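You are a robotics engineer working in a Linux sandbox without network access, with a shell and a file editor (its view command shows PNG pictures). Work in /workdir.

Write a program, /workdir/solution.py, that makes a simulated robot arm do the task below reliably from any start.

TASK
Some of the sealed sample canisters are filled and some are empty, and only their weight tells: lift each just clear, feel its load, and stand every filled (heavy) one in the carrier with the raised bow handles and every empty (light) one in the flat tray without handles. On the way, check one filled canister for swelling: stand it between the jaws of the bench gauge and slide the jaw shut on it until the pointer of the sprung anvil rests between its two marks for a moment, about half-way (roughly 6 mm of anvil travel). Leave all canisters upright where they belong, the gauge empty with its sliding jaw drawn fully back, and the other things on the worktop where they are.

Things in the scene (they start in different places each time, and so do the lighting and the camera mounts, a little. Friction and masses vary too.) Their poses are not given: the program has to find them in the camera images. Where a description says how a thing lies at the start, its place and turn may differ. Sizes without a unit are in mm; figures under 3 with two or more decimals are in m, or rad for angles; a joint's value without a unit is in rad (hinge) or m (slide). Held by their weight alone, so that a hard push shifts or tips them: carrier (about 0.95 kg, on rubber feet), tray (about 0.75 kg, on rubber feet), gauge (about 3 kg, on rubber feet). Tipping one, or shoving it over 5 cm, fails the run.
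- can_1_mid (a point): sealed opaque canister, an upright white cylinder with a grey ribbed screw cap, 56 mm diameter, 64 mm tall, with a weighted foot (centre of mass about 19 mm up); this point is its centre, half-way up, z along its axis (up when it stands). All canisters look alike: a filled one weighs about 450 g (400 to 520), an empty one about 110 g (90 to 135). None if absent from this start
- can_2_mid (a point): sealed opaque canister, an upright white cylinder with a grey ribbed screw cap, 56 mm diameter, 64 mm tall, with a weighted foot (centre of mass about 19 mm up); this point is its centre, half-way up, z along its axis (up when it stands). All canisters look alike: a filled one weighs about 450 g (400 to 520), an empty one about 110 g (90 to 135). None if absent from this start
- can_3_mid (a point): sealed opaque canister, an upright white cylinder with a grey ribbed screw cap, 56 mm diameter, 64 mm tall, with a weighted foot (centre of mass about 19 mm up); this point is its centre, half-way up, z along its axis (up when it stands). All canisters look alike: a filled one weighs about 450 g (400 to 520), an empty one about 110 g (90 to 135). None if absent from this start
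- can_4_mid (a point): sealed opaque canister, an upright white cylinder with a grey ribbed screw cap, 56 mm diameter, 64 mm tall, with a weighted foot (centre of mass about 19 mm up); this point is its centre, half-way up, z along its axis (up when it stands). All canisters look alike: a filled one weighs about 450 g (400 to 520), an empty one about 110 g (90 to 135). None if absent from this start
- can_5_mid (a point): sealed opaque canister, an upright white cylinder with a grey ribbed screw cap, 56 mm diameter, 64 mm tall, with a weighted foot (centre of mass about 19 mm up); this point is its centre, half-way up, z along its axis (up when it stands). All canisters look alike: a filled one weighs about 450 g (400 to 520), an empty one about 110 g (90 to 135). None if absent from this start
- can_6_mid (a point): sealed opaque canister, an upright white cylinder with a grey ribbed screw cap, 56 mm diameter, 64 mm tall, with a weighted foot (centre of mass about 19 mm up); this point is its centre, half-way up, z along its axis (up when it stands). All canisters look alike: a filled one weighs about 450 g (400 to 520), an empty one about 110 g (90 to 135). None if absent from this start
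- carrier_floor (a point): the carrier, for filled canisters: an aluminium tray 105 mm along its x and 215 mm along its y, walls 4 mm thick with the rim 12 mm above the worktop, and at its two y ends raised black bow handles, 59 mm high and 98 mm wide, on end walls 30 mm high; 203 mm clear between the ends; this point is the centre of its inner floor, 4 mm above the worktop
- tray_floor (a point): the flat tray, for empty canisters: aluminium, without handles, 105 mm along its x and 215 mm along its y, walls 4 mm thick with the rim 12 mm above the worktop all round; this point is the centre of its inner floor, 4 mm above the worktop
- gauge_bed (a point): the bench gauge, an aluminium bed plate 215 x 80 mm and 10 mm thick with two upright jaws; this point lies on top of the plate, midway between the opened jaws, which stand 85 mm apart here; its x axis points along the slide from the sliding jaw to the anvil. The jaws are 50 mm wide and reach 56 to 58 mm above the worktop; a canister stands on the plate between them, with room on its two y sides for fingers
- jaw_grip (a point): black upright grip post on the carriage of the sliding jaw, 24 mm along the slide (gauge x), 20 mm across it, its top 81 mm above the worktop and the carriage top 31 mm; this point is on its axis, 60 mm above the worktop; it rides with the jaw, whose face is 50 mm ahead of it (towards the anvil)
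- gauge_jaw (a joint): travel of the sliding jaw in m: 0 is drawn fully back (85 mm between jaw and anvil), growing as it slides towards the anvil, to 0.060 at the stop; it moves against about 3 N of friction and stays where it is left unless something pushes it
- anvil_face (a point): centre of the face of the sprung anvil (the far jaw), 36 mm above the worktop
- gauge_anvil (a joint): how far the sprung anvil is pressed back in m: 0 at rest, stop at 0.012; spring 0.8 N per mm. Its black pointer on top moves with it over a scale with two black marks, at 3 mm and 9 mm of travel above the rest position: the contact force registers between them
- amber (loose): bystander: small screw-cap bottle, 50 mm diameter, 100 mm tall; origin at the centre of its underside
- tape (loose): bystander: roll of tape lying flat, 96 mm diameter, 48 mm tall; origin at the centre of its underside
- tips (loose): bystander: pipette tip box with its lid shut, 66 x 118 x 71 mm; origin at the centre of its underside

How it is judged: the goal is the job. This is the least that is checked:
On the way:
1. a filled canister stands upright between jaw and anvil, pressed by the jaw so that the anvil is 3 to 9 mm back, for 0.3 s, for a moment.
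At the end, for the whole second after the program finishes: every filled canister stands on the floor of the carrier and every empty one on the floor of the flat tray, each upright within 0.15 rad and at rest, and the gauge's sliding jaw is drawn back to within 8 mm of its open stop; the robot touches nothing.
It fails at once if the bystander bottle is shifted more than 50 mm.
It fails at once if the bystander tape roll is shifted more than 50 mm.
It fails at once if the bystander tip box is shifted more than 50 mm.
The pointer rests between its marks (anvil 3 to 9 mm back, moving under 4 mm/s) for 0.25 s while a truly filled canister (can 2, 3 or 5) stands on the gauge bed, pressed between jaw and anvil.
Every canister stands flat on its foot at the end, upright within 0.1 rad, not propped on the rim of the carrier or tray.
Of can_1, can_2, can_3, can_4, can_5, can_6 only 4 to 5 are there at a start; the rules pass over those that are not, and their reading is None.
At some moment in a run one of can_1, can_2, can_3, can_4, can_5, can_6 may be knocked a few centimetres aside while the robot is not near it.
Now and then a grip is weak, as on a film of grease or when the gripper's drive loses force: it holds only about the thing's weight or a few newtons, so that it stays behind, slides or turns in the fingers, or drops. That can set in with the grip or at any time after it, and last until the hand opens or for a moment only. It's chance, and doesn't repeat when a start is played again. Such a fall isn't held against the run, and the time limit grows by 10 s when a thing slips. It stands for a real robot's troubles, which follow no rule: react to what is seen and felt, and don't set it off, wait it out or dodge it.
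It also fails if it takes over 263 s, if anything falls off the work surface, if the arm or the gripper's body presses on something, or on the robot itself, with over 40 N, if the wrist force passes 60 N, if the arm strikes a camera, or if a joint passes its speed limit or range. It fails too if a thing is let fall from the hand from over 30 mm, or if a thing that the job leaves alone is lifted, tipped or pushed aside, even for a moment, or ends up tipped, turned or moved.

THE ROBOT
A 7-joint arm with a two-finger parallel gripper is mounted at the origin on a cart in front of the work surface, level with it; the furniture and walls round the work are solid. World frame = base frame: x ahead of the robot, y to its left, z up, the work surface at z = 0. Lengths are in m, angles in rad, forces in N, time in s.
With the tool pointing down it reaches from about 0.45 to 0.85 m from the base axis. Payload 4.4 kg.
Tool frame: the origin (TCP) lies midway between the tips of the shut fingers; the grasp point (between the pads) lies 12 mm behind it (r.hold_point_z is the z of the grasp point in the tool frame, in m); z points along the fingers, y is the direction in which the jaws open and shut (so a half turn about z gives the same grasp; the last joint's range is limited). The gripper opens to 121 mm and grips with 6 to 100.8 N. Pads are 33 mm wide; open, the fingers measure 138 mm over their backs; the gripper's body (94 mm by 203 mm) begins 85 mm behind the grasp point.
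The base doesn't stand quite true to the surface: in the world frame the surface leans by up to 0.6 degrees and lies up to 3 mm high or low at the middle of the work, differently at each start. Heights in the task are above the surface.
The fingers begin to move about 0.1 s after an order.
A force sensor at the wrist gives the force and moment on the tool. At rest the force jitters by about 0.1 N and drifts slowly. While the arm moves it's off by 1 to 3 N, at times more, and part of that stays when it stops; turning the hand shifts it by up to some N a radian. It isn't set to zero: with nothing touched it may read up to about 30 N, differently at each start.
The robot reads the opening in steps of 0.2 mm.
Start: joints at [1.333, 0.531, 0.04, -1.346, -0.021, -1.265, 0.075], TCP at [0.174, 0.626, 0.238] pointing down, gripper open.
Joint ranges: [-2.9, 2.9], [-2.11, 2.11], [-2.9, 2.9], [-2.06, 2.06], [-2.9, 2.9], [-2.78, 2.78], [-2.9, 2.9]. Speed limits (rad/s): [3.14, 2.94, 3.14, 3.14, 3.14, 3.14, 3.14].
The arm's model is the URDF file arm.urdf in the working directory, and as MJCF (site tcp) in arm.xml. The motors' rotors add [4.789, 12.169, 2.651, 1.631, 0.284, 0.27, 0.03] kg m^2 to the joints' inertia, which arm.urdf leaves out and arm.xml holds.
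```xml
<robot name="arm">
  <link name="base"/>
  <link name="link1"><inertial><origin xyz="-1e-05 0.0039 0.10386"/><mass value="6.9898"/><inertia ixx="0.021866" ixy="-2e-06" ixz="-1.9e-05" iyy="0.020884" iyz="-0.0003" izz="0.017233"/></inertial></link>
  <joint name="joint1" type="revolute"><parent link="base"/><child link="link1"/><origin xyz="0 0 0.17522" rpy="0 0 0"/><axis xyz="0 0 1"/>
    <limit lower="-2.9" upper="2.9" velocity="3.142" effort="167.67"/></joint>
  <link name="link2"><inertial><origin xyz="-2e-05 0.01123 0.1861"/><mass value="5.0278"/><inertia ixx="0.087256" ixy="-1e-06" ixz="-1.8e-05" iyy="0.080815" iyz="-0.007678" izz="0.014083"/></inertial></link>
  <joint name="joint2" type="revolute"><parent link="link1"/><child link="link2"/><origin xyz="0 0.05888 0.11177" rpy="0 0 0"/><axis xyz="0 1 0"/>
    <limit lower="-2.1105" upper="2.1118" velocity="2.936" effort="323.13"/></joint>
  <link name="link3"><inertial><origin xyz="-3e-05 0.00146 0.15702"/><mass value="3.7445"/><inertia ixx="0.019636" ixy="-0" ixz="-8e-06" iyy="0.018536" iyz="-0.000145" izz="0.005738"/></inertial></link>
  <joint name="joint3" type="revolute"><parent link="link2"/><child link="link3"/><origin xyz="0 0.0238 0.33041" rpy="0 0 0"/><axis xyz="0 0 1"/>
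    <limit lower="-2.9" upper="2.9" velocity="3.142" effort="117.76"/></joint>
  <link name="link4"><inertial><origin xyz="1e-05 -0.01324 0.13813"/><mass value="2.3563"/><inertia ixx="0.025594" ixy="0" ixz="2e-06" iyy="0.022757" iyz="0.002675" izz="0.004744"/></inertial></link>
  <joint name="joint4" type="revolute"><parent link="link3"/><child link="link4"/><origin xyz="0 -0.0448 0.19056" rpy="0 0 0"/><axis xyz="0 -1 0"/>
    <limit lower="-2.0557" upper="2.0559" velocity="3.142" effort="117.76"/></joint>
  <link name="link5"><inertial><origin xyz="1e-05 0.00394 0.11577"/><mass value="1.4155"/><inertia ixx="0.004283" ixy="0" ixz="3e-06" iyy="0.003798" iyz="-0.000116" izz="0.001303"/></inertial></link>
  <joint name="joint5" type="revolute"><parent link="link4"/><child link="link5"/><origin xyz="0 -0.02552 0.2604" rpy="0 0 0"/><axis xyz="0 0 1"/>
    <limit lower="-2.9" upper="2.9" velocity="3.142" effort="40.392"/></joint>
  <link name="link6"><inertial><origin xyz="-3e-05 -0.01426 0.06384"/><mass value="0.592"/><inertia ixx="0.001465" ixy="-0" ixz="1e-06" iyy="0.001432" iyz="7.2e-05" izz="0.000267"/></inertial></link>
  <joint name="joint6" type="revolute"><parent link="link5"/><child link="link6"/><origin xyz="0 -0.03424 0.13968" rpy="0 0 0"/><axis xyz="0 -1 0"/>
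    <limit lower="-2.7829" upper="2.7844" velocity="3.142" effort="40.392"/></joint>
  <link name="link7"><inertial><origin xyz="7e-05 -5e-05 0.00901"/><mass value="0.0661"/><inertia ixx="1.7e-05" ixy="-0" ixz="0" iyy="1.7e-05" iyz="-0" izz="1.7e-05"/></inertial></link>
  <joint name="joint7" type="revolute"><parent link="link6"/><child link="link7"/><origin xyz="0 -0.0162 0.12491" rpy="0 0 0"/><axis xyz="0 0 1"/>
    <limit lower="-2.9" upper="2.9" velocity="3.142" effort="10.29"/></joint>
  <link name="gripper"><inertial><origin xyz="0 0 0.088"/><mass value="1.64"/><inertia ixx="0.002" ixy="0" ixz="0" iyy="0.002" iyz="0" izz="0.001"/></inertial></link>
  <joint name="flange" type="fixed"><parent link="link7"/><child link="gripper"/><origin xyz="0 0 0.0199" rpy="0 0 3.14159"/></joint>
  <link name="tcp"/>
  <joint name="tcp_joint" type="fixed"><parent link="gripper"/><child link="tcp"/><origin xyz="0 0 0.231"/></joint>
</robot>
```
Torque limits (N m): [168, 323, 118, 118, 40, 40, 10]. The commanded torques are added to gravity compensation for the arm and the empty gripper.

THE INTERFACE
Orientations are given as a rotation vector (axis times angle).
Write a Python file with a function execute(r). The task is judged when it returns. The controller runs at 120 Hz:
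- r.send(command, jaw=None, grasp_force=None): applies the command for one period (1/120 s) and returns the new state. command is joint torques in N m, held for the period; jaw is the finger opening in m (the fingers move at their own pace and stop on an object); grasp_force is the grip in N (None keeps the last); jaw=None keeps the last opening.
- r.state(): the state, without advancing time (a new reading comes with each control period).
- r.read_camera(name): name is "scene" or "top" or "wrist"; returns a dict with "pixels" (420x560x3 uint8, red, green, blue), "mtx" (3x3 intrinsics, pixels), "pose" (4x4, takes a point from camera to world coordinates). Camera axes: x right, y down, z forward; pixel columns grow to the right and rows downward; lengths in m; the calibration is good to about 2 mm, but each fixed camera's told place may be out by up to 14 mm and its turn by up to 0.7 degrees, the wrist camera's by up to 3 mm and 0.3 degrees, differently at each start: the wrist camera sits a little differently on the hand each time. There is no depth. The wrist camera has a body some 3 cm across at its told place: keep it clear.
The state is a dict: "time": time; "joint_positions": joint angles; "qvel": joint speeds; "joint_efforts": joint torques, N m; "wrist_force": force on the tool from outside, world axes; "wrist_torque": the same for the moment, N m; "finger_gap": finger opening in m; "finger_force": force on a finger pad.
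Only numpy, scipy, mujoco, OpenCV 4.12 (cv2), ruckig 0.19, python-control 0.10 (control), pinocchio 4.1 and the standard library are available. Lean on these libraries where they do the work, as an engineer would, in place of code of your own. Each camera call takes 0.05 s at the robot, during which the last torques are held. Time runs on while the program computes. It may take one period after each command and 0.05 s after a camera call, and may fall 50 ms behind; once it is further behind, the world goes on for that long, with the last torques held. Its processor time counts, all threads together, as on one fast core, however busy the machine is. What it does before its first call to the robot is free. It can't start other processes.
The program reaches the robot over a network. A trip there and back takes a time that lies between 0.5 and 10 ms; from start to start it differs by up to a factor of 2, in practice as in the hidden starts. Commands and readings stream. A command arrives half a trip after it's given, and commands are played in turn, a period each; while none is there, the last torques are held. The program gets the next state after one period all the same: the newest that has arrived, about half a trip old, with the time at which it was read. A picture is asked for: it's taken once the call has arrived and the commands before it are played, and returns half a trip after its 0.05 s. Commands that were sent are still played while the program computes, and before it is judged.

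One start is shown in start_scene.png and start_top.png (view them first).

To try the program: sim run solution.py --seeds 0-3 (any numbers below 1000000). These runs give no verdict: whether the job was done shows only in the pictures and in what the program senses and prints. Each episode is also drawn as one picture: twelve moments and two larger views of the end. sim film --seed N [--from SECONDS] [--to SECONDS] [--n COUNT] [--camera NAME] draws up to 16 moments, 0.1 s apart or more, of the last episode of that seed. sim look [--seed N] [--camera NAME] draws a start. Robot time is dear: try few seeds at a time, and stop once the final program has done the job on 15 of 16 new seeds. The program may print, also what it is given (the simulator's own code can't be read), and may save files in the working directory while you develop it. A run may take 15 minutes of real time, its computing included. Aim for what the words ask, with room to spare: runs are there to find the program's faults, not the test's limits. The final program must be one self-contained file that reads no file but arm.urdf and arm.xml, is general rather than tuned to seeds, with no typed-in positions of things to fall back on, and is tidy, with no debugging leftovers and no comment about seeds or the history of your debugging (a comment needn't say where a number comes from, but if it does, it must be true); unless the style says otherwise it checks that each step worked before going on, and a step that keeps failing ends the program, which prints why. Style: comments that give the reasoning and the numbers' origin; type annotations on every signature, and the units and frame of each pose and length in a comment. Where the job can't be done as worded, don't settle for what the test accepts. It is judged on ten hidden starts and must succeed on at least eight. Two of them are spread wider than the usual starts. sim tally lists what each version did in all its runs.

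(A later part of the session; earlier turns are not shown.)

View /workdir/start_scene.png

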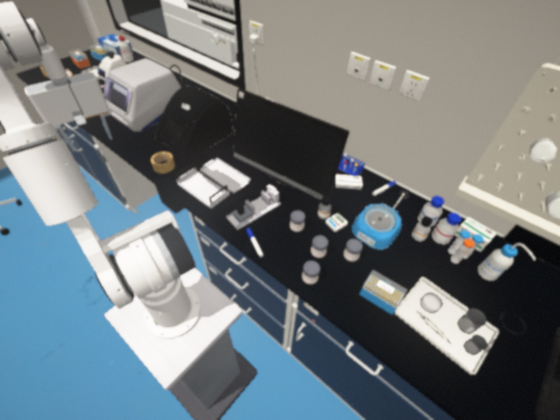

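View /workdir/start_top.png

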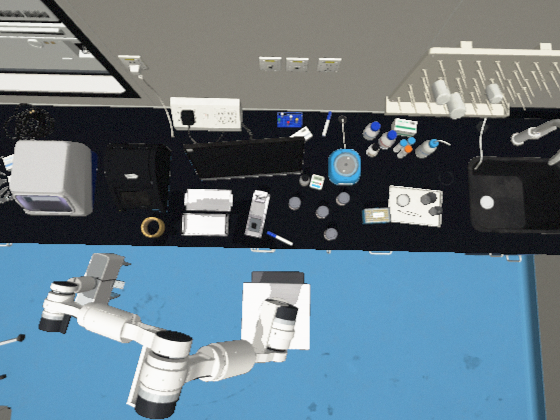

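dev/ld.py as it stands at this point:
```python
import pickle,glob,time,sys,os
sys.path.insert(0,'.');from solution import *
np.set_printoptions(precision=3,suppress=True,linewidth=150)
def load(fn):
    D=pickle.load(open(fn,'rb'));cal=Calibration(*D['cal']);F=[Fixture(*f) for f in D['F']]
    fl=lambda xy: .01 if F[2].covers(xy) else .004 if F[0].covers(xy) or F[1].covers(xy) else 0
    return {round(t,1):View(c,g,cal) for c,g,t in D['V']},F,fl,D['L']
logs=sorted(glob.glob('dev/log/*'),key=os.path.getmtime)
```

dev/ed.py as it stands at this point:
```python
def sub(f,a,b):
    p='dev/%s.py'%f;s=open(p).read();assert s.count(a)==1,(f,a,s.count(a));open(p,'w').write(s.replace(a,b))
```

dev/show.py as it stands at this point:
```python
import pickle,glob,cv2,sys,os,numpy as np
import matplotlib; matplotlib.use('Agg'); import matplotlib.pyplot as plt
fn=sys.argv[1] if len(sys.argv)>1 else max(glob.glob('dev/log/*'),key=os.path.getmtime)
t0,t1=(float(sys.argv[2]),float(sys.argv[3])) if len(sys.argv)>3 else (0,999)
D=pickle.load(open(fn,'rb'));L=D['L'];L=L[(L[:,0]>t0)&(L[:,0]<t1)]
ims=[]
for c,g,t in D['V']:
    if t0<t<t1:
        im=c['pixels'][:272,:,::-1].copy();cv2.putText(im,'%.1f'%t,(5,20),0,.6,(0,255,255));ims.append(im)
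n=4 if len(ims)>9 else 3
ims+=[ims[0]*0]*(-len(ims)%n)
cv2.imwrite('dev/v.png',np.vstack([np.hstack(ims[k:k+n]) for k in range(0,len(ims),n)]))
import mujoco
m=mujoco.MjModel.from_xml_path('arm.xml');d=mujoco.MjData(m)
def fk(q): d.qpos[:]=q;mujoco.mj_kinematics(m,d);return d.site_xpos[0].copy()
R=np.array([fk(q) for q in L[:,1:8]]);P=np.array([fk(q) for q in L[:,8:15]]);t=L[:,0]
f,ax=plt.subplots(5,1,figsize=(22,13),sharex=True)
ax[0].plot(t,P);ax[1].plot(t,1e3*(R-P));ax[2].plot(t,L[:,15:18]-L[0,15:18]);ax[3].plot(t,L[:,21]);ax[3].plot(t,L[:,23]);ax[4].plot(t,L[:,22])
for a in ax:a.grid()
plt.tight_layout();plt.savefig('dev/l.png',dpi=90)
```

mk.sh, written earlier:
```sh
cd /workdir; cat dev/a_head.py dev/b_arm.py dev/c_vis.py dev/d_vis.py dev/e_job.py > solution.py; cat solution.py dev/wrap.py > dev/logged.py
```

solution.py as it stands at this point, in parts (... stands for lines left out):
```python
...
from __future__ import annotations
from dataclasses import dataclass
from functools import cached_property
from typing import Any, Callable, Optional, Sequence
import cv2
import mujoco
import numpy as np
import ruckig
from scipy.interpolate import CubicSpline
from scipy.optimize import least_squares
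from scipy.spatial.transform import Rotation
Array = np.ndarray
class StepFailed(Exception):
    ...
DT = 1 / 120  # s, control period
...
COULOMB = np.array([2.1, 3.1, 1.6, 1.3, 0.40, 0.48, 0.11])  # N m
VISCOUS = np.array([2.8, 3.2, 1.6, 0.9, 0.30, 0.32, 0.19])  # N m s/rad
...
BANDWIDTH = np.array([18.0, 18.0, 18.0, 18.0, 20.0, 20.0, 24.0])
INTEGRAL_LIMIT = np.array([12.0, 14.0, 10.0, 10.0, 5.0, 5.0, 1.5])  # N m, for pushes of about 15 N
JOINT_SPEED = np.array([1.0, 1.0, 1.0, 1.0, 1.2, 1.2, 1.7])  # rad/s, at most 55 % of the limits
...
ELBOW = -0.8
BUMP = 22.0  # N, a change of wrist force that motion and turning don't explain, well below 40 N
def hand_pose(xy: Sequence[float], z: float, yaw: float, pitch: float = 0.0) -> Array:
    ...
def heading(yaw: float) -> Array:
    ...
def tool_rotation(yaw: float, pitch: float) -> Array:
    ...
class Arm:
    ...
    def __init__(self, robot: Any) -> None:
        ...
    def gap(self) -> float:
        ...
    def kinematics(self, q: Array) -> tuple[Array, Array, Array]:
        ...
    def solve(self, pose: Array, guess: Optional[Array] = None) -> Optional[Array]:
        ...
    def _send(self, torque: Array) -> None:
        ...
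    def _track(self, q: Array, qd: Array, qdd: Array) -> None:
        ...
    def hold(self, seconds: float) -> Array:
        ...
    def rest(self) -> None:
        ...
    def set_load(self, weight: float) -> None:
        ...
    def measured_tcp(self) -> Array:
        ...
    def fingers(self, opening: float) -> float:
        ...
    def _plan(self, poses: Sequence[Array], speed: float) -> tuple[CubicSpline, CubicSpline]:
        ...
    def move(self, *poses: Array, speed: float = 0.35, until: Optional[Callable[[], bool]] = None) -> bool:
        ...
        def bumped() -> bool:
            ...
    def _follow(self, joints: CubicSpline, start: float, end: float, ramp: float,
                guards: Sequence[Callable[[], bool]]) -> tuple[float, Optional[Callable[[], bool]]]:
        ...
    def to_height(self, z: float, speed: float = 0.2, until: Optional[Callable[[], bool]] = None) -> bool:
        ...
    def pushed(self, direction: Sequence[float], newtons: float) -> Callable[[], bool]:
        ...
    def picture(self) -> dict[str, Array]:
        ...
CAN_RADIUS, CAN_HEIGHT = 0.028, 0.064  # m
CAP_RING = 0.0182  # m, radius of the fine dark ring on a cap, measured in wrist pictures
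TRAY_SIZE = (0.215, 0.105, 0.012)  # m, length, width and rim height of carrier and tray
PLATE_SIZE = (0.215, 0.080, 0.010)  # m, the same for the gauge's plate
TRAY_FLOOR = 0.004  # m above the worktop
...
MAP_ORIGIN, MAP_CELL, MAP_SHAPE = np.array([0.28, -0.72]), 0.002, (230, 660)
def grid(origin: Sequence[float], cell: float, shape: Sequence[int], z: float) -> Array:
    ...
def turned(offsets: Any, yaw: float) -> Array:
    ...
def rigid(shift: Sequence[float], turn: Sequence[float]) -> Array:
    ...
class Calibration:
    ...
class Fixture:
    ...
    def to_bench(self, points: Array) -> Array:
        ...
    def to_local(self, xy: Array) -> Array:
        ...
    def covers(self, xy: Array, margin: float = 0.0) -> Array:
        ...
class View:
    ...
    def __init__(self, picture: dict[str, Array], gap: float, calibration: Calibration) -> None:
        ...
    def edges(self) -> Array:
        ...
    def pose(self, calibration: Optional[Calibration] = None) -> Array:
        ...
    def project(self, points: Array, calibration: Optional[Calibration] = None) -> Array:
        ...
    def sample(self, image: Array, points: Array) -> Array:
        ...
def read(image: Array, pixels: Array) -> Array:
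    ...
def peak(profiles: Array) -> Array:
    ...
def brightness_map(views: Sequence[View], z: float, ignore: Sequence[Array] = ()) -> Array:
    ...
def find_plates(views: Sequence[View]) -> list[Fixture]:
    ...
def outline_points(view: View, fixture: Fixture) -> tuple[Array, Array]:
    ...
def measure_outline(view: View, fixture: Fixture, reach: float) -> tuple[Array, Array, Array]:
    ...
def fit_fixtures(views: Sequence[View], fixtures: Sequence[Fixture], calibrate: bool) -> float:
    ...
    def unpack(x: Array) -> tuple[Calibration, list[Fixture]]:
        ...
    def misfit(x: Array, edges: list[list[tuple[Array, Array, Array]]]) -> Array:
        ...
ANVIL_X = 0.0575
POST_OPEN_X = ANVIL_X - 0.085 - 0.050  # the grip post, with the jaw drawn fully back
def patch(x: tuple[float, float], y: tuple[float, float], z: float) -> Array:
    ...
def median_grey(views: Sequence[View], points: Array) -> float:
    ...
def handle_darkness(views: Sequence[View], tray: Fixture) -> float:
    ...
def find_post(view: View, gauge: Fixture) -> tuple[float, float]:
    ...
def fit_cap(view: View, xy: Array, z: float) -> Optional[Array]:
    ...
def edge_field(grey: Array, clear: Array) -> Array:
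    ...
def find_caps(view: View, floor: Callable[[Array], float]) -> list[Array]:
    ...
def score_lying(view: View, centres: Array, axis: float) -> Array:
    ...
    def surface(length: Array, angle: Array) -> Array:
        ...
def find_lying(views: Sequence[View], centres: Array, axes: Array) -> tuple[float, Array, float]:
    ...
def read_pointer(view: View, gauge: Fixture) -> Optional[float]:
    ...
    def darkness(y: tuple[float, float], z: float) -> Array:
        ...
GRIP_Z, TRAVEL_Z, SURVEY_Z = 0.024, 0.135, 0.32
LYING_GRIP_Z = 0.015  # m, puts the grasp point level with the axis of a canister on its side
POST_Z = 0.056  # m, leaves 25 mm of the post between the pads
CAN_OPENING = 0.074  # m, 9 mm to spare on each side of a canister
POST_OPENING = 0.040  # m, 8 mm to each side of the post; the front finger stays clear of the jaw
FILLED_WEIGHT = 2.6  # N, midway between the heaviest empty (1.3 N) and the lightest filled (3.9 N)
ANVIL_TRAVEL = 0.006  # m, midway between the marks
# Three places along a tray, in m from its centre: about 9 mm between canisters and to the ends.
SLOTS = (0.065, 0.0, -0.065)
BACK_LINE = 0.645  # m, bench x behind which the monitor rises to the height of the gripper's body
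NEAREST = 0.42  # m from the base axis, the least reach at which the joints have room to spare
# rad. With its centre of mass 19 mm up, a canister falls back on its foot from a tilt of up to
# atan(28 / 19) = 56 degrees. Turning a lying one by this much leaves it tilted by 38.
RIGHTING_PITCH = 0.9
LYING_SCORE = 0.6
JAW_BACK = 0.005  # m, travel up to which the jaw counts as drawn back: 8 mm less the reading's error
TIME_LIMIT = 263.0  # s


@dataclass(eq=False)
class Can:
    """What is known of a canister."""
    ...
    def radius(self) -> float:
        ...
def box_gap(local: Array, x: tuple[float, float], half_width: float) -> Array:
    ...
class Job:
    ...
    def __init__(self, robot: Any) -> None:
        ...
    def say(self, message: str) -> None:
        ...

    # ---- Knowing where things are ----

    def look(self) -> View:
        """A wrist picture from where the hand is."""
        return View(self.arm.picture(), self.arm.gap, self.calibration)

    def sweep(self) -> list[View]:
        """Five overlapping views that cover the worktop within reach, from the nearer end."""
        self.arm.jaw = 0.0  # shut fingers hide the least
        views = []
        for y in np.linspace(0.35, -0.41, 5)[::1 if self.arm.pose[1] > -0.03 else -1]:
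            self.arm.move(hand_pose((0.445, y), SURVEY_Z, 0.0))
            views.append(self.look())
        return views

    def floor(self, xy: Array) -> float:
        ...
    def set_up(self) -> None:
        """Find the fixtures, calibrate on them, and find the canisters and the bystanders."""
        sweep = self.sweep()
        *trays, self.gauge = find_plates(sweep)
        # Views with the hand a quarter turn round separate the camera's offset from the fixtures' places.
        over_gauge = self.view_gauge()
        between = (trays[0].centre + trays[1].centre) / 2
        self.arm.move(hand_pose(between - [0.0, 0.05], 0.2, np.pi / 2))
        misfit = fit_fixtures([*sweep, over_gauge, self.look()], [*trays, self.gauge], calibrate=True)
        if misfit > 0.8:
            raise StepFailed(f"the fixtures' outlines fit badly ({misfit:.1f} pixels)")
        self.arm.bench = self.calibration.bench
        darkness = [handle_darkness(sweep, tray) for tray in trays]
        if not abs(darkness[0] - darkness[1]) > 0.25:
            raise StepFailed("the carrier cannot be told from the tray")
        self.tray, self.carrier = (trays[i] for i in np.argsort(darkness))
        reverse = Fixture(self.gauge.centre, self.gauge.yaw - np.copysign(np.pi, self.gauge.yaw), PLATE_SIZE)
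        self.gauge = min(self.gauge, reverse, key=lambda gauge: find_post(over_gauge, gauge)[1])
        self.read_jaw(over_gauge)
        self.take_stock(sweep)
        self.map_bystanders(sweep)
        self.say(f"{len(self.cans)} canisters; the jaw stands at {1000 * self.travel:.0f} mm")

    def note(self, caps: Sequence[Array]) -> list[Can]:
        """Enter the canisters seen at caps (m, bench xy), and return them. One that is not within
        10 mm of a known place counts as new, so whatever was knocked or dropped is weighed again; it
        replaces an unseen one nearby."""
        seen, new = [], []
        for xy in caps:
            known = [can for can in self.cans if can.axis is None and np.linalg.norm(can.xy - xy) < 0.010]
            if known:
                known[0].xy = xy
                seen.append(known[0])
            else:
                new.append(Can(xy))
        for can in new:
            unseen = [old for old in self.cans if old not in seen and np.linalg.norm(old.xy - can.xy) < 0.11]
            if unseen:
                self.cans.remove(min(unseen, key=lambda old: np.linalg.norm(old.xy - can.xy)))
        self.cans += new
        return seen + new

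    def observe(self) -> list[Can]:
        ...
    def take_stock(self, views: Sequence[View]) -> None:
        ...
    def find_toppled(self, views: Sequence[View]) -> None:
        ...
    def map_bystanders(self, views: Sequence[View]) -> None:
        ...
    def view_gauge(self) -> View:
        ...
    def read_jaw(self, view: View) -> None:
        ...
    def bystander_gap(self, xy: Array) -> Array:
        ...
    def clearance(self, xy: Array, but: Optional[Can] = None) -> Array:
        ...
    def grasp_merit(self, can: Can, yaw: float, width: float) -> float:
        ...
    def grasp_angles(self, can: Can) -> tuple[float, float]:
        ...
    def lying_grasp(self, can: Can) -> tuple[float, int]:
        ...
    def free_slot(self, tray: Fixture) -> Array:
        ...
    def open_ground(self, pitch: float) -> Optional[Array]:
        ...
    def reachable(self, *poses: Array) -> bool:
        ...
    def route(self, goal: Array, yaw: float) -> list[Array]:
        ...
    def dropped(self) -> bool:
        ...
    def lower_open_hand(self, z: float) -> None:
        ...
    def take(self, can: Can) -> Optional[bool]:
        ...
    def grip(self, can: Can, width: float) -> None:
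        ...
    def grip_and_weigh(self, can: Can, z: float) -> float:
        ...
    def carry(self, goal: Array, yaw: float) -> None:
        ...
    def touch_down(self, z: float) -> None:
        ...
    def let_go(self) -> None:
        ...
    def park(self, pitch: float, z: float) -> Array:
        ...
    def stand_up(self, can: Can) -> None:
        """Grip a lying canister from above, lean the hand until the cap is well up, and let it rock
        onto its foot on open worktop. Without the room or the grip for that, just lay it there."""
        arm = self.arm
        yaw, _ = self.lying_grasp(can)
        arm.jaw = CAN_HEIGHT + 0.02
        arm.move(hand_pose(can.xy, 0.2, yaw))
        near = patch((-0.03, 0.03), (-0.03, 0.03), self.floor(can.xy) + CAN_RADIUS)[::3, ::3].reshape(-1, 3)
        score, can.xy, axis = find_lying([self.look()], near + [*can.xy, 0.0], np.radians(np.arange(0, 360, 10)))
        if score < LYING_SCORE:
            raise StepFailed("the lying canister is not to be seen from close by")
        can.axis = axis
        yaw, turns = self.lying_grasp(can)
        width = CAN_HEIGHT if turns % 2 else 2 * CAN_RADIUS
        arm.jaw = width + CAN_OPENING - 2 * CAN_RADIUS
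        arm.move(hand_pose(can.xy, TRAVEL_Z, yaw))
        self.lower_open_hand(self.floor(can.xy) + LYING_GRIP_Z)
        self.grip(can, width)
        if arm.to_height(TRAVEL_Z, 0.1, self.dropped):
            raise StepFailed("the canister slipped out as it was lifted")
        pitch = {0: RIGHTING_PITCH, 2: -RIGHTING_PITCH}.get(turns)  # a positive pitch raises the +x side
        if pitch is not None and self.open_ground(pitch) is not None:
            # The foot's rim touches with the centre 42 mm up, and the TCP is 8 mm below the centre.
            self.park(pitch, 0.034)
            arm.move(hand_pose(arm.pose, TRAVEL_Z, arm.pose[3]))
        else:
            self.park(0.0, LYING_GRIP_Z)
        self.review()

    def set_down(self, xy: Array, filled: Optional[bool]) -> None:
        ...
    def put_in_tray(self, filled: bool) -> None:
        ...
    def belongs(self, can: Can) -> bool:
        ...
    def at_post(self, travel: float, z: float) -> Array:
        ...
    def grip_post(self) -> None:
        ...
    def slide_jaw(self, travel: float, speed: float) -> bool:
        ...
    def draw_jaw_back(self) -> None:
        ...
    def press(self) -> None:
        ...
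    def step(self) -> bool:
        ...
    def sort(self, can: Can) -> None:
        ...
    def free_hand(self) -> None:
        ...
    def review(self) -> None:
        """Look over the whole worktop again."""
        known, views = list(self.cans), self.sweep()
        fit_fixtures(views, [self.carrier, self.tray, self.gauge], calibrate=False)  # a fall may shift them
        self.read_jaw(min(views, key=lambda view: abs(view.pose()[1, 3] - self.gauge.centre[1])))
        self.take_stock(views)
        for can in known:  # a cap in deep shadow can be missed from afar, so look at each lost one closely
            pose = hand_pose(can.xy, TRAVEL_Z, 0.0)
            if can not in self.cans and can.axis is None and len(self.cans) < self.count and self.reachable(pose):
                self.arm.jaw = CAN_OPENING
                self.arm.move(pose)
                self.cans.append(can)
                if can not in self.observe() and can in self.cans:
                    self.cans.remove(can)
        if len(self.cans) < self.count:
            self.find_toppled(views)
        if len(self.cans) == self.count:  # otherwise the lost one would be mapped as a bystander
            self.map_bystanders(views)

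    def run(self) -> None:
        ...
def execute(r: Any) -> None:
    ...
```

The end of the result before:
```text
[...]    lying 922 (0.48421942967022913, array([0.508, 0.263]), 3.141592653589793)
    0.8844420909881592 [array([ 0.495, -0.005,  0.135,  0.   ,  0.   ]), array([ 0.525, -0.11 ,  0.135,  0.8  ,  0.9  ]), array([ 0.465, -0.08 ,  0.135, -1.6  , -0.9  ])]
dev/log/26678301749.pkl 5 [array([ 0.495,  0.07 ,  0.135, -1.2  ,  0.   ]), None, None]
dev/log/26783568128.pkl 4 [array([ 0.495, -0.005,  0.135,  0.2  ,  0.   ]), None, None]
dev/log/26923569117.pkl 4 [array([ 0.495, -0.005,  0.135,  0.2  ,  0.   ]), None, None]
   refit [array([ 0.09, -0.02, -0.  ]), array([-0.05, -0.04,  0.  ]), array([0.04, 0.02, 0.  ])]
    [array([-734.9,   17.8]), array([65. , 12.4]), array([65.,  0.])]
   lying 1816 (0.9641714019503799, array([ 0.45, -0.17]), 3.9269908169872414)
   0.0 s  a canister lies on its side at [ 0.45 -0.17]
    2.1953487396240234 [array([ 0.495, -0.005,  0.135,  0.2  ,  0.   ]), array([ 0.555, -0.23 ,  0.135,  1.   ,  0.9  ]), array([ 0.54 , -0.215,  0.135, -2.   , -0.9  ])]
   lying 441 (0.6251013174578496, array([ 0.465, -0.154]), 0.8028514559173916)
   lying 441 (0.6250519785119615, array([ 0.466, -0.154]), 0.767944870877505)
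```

```bash
cd /workdir; cat > dev/t7.py <<'E'
from ld import *
V,F,fl,L=load('dev/log/26476593463.pkl')
for t,v in V.items():
    c=[(1e3*F[1].to_local(c)).round(1) for c in find_caps(v,fl) if F[1].covers(c)]
    if c: print(t,c)
o=[]
for fn in logs[1:5]:
    V,F,fl,L=load(fn);vs=list(V.values());row=[]
    for v in (vs[0],vs[1],vs[6]):
        im=v.sample(v.colour,F[0].to_bench(grid((-.125,-.06),.0004,(625,300),.03))).transpose(1,0,2)[::-1,:,::-1].astype('u1').copy()
        for x in (-.1075,-.1015,.1015,.1075): cv2.line(im,(int((x+.125)/.0004),100),(int((x+.125)/.0004),200),(0,0,255))
        cv2.putText(im,str(F[0].to_local(v.pose()[:2,3])),(200,20),0,.5,(0,255,255));row.append(im)
    o.append(np.hstack(row))
cv2.imwrite('dev/z.png',np.vstack(o))
E
python dev/t7.py
```

View /workdir/dev/z.png

```text
29.2 [array([64.7, 11.9])]
39.0 [array([64.7, 11.9])]
44.0 [array([64.7, 11.9]), array([-0.6, 11.8])]
81.1 [array([70.1, 12.7])]
91.1 [array([14.6, 20. ]), array([70.1, 12.7])]
96.1 [array([14.6, 20. ]), array([70.1, 12.6])]
97.1 [array([14.5, 20. ]), array([70.1, 12.7])]
102.5 [array([70.2, 12.6])]
107.5 [array([70.2, 12.6]), array([-0.1, 11.9])]
118.2 [array([70.2, 12.6]), array([-0.1, 11.9])]
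123.4 [array([70.2, 12.6]), array([-0.1, 11.9]), array([-65.5,  11.7])]
125.4 [array([70.2, 12.7]), array([-0. , 11.9]), array([-65.4,  11.7])]
126.7 [array([70.3, 12.7]), array([-0. , 11.9]), array([-65.4,  11.8])]
128.0 [array([70.4, 12.7]), array([-65.3,  11.7]), array([ 0.1, 11.9])]
```

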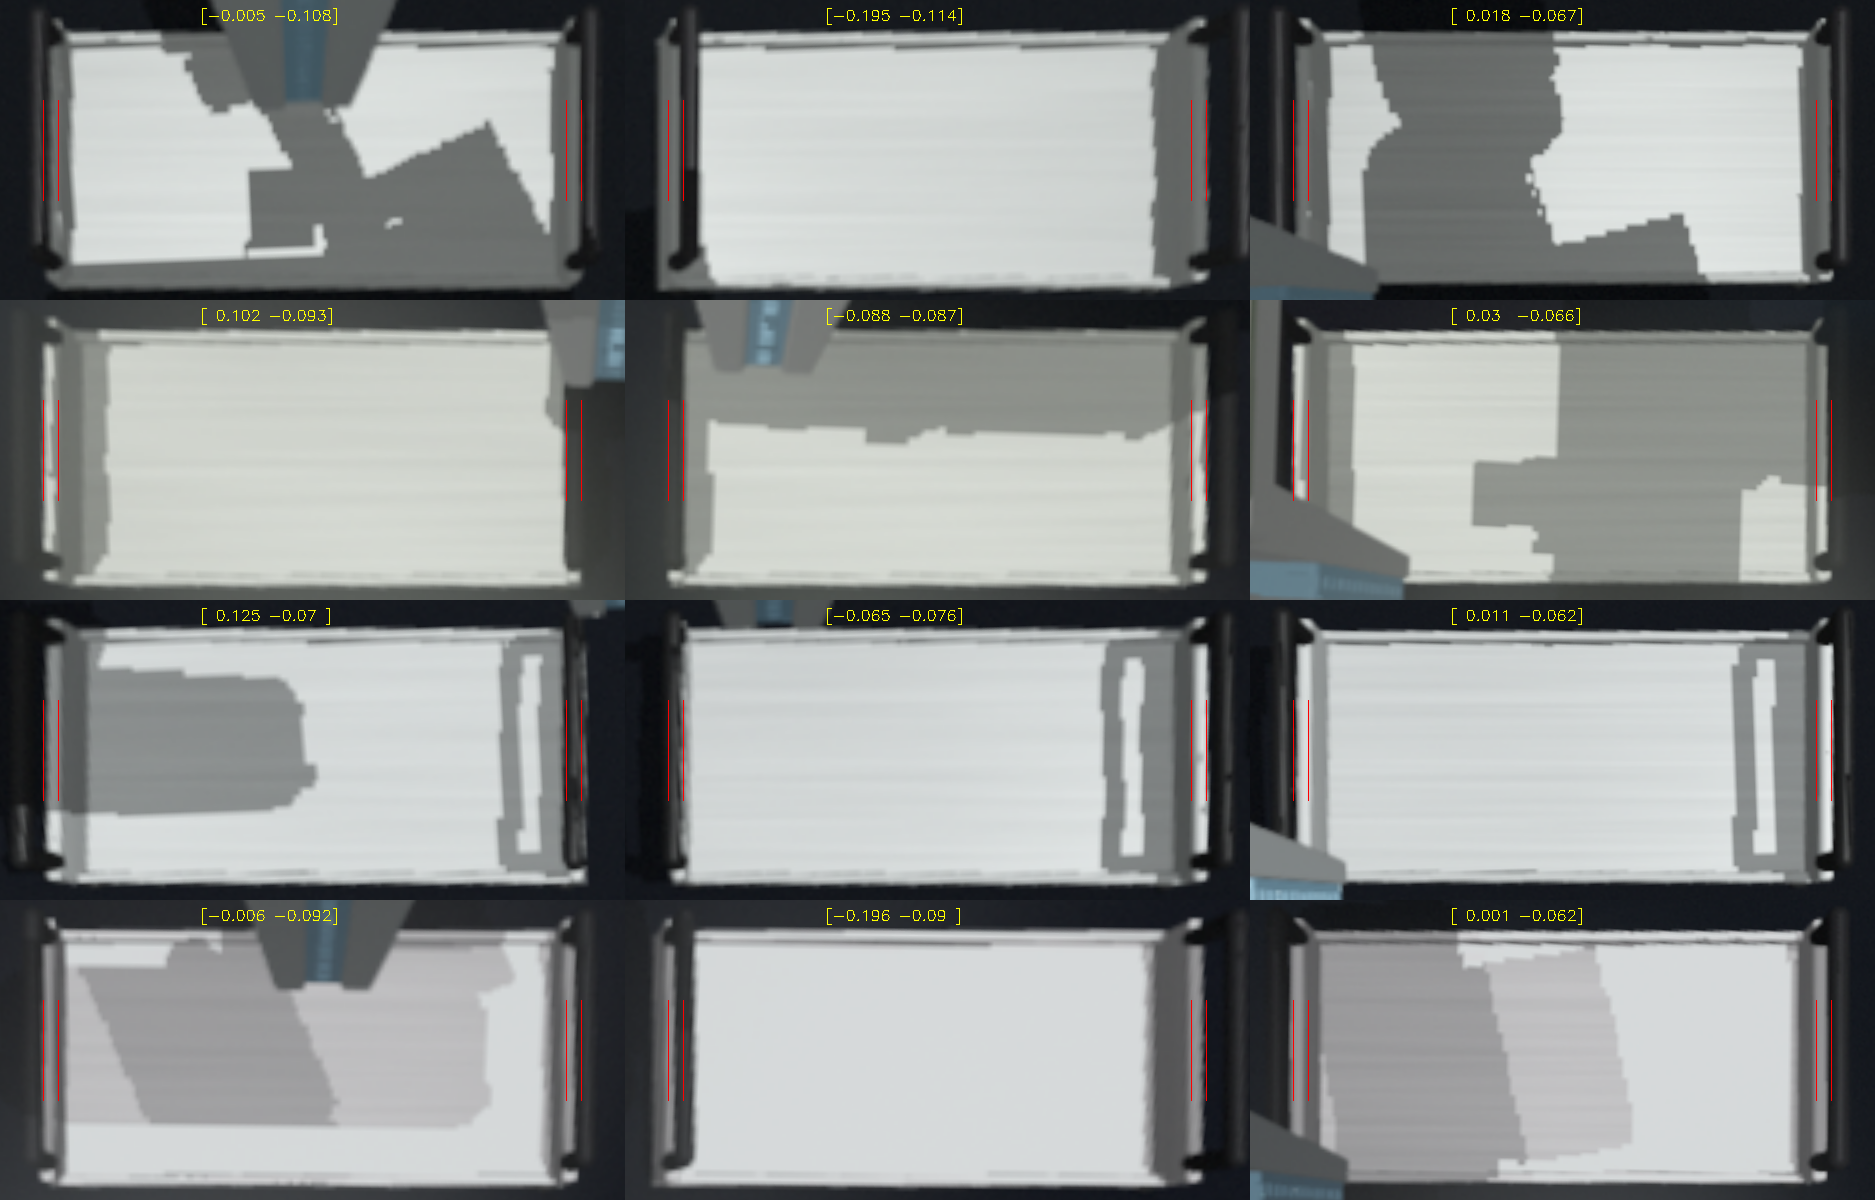

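```bash
cd /workdir; python - <<'E'
import sys;sys.path.insert(0,'dev')
from ed import sub
sub('e_job','can.xy - xy) < 0.010]','can.xy - xy) < 0.005]')
sub('e_job','10 mm of a known','5 mm of a known')
sub('e_job','''    def sweep(self) -> list[View]:
        """Five overlapping views that cover the worktop within reach, from the nearer end."""''','''    def sweep(self, leftwards: bool) -> list[View]:
        """Five overlapping views that cover the worktop within reach."""''')
sub('e_job','np.linspace(0.35, -0.41, 5)[::1 if self.arm.pose[1] > -0.03 else -1]','np.linspace(0.35, -0.41, 5)[::-1 if leftwards else 1]')
sub('e_job','sweep = self.sweep()','sweep = self.sweep(leftwards=False)')
sub('e_job','list(self.cans), self.sweep()','list(self.cans), self.sweep(leftwards=True)')
sub('e_job','"""Look over the whole worktop again."""','"""Look over the whole worktop again, at the trays last."""')
sub('e_job','arm.move(hand_pose(can.xy, 0.2, yaw))','arm.move(hand_pose(can.xy - 0.03 * heading(yaw), 0.2, yaw))')
sub('e_job','LYING_SCORE = 0.6\n','LYING_SCORE = 0.62  # of 1: above the 0.5 that the trays\' corners and shadows score\n')
E
sh dev/mk.sh; cat solution.py > dev/s1.py; cat >> dev/s1.py <<'E'
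_put=Job.put_in_tray; _su=Job.set_up; _park=Job.park; N=[0,0]; _fl=find_lying
def find_lying(*a): r=_fl(*a); print('   lying',r); return r
def su(self): _su(self); self.gauged=True; self.grip_post(); self.draw_jaw_back()
def put(self,filled):
    N[0]+=1;arm=self.arm
    if N[0]==3:
        spot=self.open_ground(1.2); print('INJECT table',spot)
        self.carry(spot[:2],spot[3]); arm.move(spot); self.touch_down(0.034); self.let_go(); raise StepFailed('injected')
    if N[0]==4:
        print('INJECT near'); self.carry(np.array([.44,-.2]),-.3); arm.move(hand_pose((.352,-.13),TRAVEL_Z,-.3,-.25)); self.touch_down(.03); self.let_go(); raise StepFailed('injected')
    return _put(self,filled)
def park(self,pitch,z):
    N[1]+=1
    if N[1]==1:
        print('INJECT tray'); self.carry(self.carrier.to_bench([-.035,0.003]),1.3); self.touch_down(.019); self.let_go(); raise StepFailed('injected')
    if N[1]==2:
        print('INJECT gauge'); self.carry(self.gauge.to_bench([.015,0.0]),self.gauge.yaw); self.touch_down(.025); self.let_go(); raise StepFailed('injected')
    print('park',pitch); return _park(self,pitch,z)
Job.put_in_tray=put; Job.set_up=su; Job.park=park
E
cat dev/wrap.py >> dev/s1.py; sim run dev/s1.py --seeds 3; python dev/show.py $(ls -t dev/log/* | head -1) 60 170
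```

View /workdir/dev/v.png

```text
seed 3: ran (186.12 s, 9.31 s of it while the program computed)
  peaks (forces smoothed over 0.04 s; joint_speed as a share of its limit): {'wrist_N': 17.02, 'joint_speed': 0.54}
  printed:
      10.7 s  4 canisters; the jaw stands at 9 mm
      16.5 s  the jaw is drawn back to 1.8 mm
      22.6 s  empty canister, 1.4 N
      37.2 s  filled canister, 5.0 N
      48.0 s  the canister has moved
      53.7 s  empty canister, 1.2 N
    INJECT table [ 0.465 -0.155  0.135  0.8    1.2  ]
      62.4 s  injected
       lying (0.9633240357491558, array([ 0.449, -0.172]), 3.9269908169872414)
      72.2 s  a canister lies on its side at [ 0.449 -0.172]
      81.7 s  empty canister, 1.2 N
    INJECT near
      88.5 s  injected
       lying (0.9633667436615305, array([ 0.449, -0.172]), 3.9269908169872414)
      95.3 s  a canister lies on its side at [ 0.449 -0.172]
     103.6 s  empty canister, 1.3 N
    INJECT tray
     110.3 s  injected
       lying (0.9635272430163055, array([ 0.449, -0.172]), 3.9269908169872414)
     118.3 s  a canister lies on its side at [ 0.449 -0.172]
     125.9 s  empty canister, 1.2 N
       lying (0.9709615038993156, array([ 0.449, -0.171]), 3.9444441095071845)
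    INJECT gauge
     144.5 s  injected
       lying (0.710839698501895, array([0.519, 0.085]), 2.7227136331111543)
     151.8 s  a canister lies on its side at [0.519 0.085]
       lying (0.5733544521239037, array([0.522, 0.092]), 2.6179938779914944)
     154.3 s  the lying canister is not to be seen from close by
       lying (0.706396283842829, array([0.519, 0.085]), 2.6878070480712677)
     161.7 s  a canister lies on its side at [0.519 0.085]
       lying (0.5859026043211013, array([0.546, 0.063]), 2.722713633111154)
     164.5 s  the lying canister is not to be seen from close by
       lying (0.7075861789177609, array([0.519, 0.085]), 2.7227136331111543)
     171.9 s  a canister lies on its side at [0.519 0.085]
       lying (0.5940612903486453, array([0.546, 0.063]), 2.722713633111154)
     174.6 s  the lying canister is not to be seen from close by
       lying (0.7057290106754308, array([0.519, 0.085]), 2.7227136331111543)
     182.1 s  a canister lies on its side at [0.519 0.085]
       lying (0.588922437463409, array([0.523, 0.092]), 2.6179938779914944)
     184.5 s  the lying canister is not to be seen from close by
     184.5 s  giving up: too many steps have failed
    dev/log/27407430239.pkl
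seed 3 drawn, picture: /workdir/pics/film_15_3.png
1 run
```

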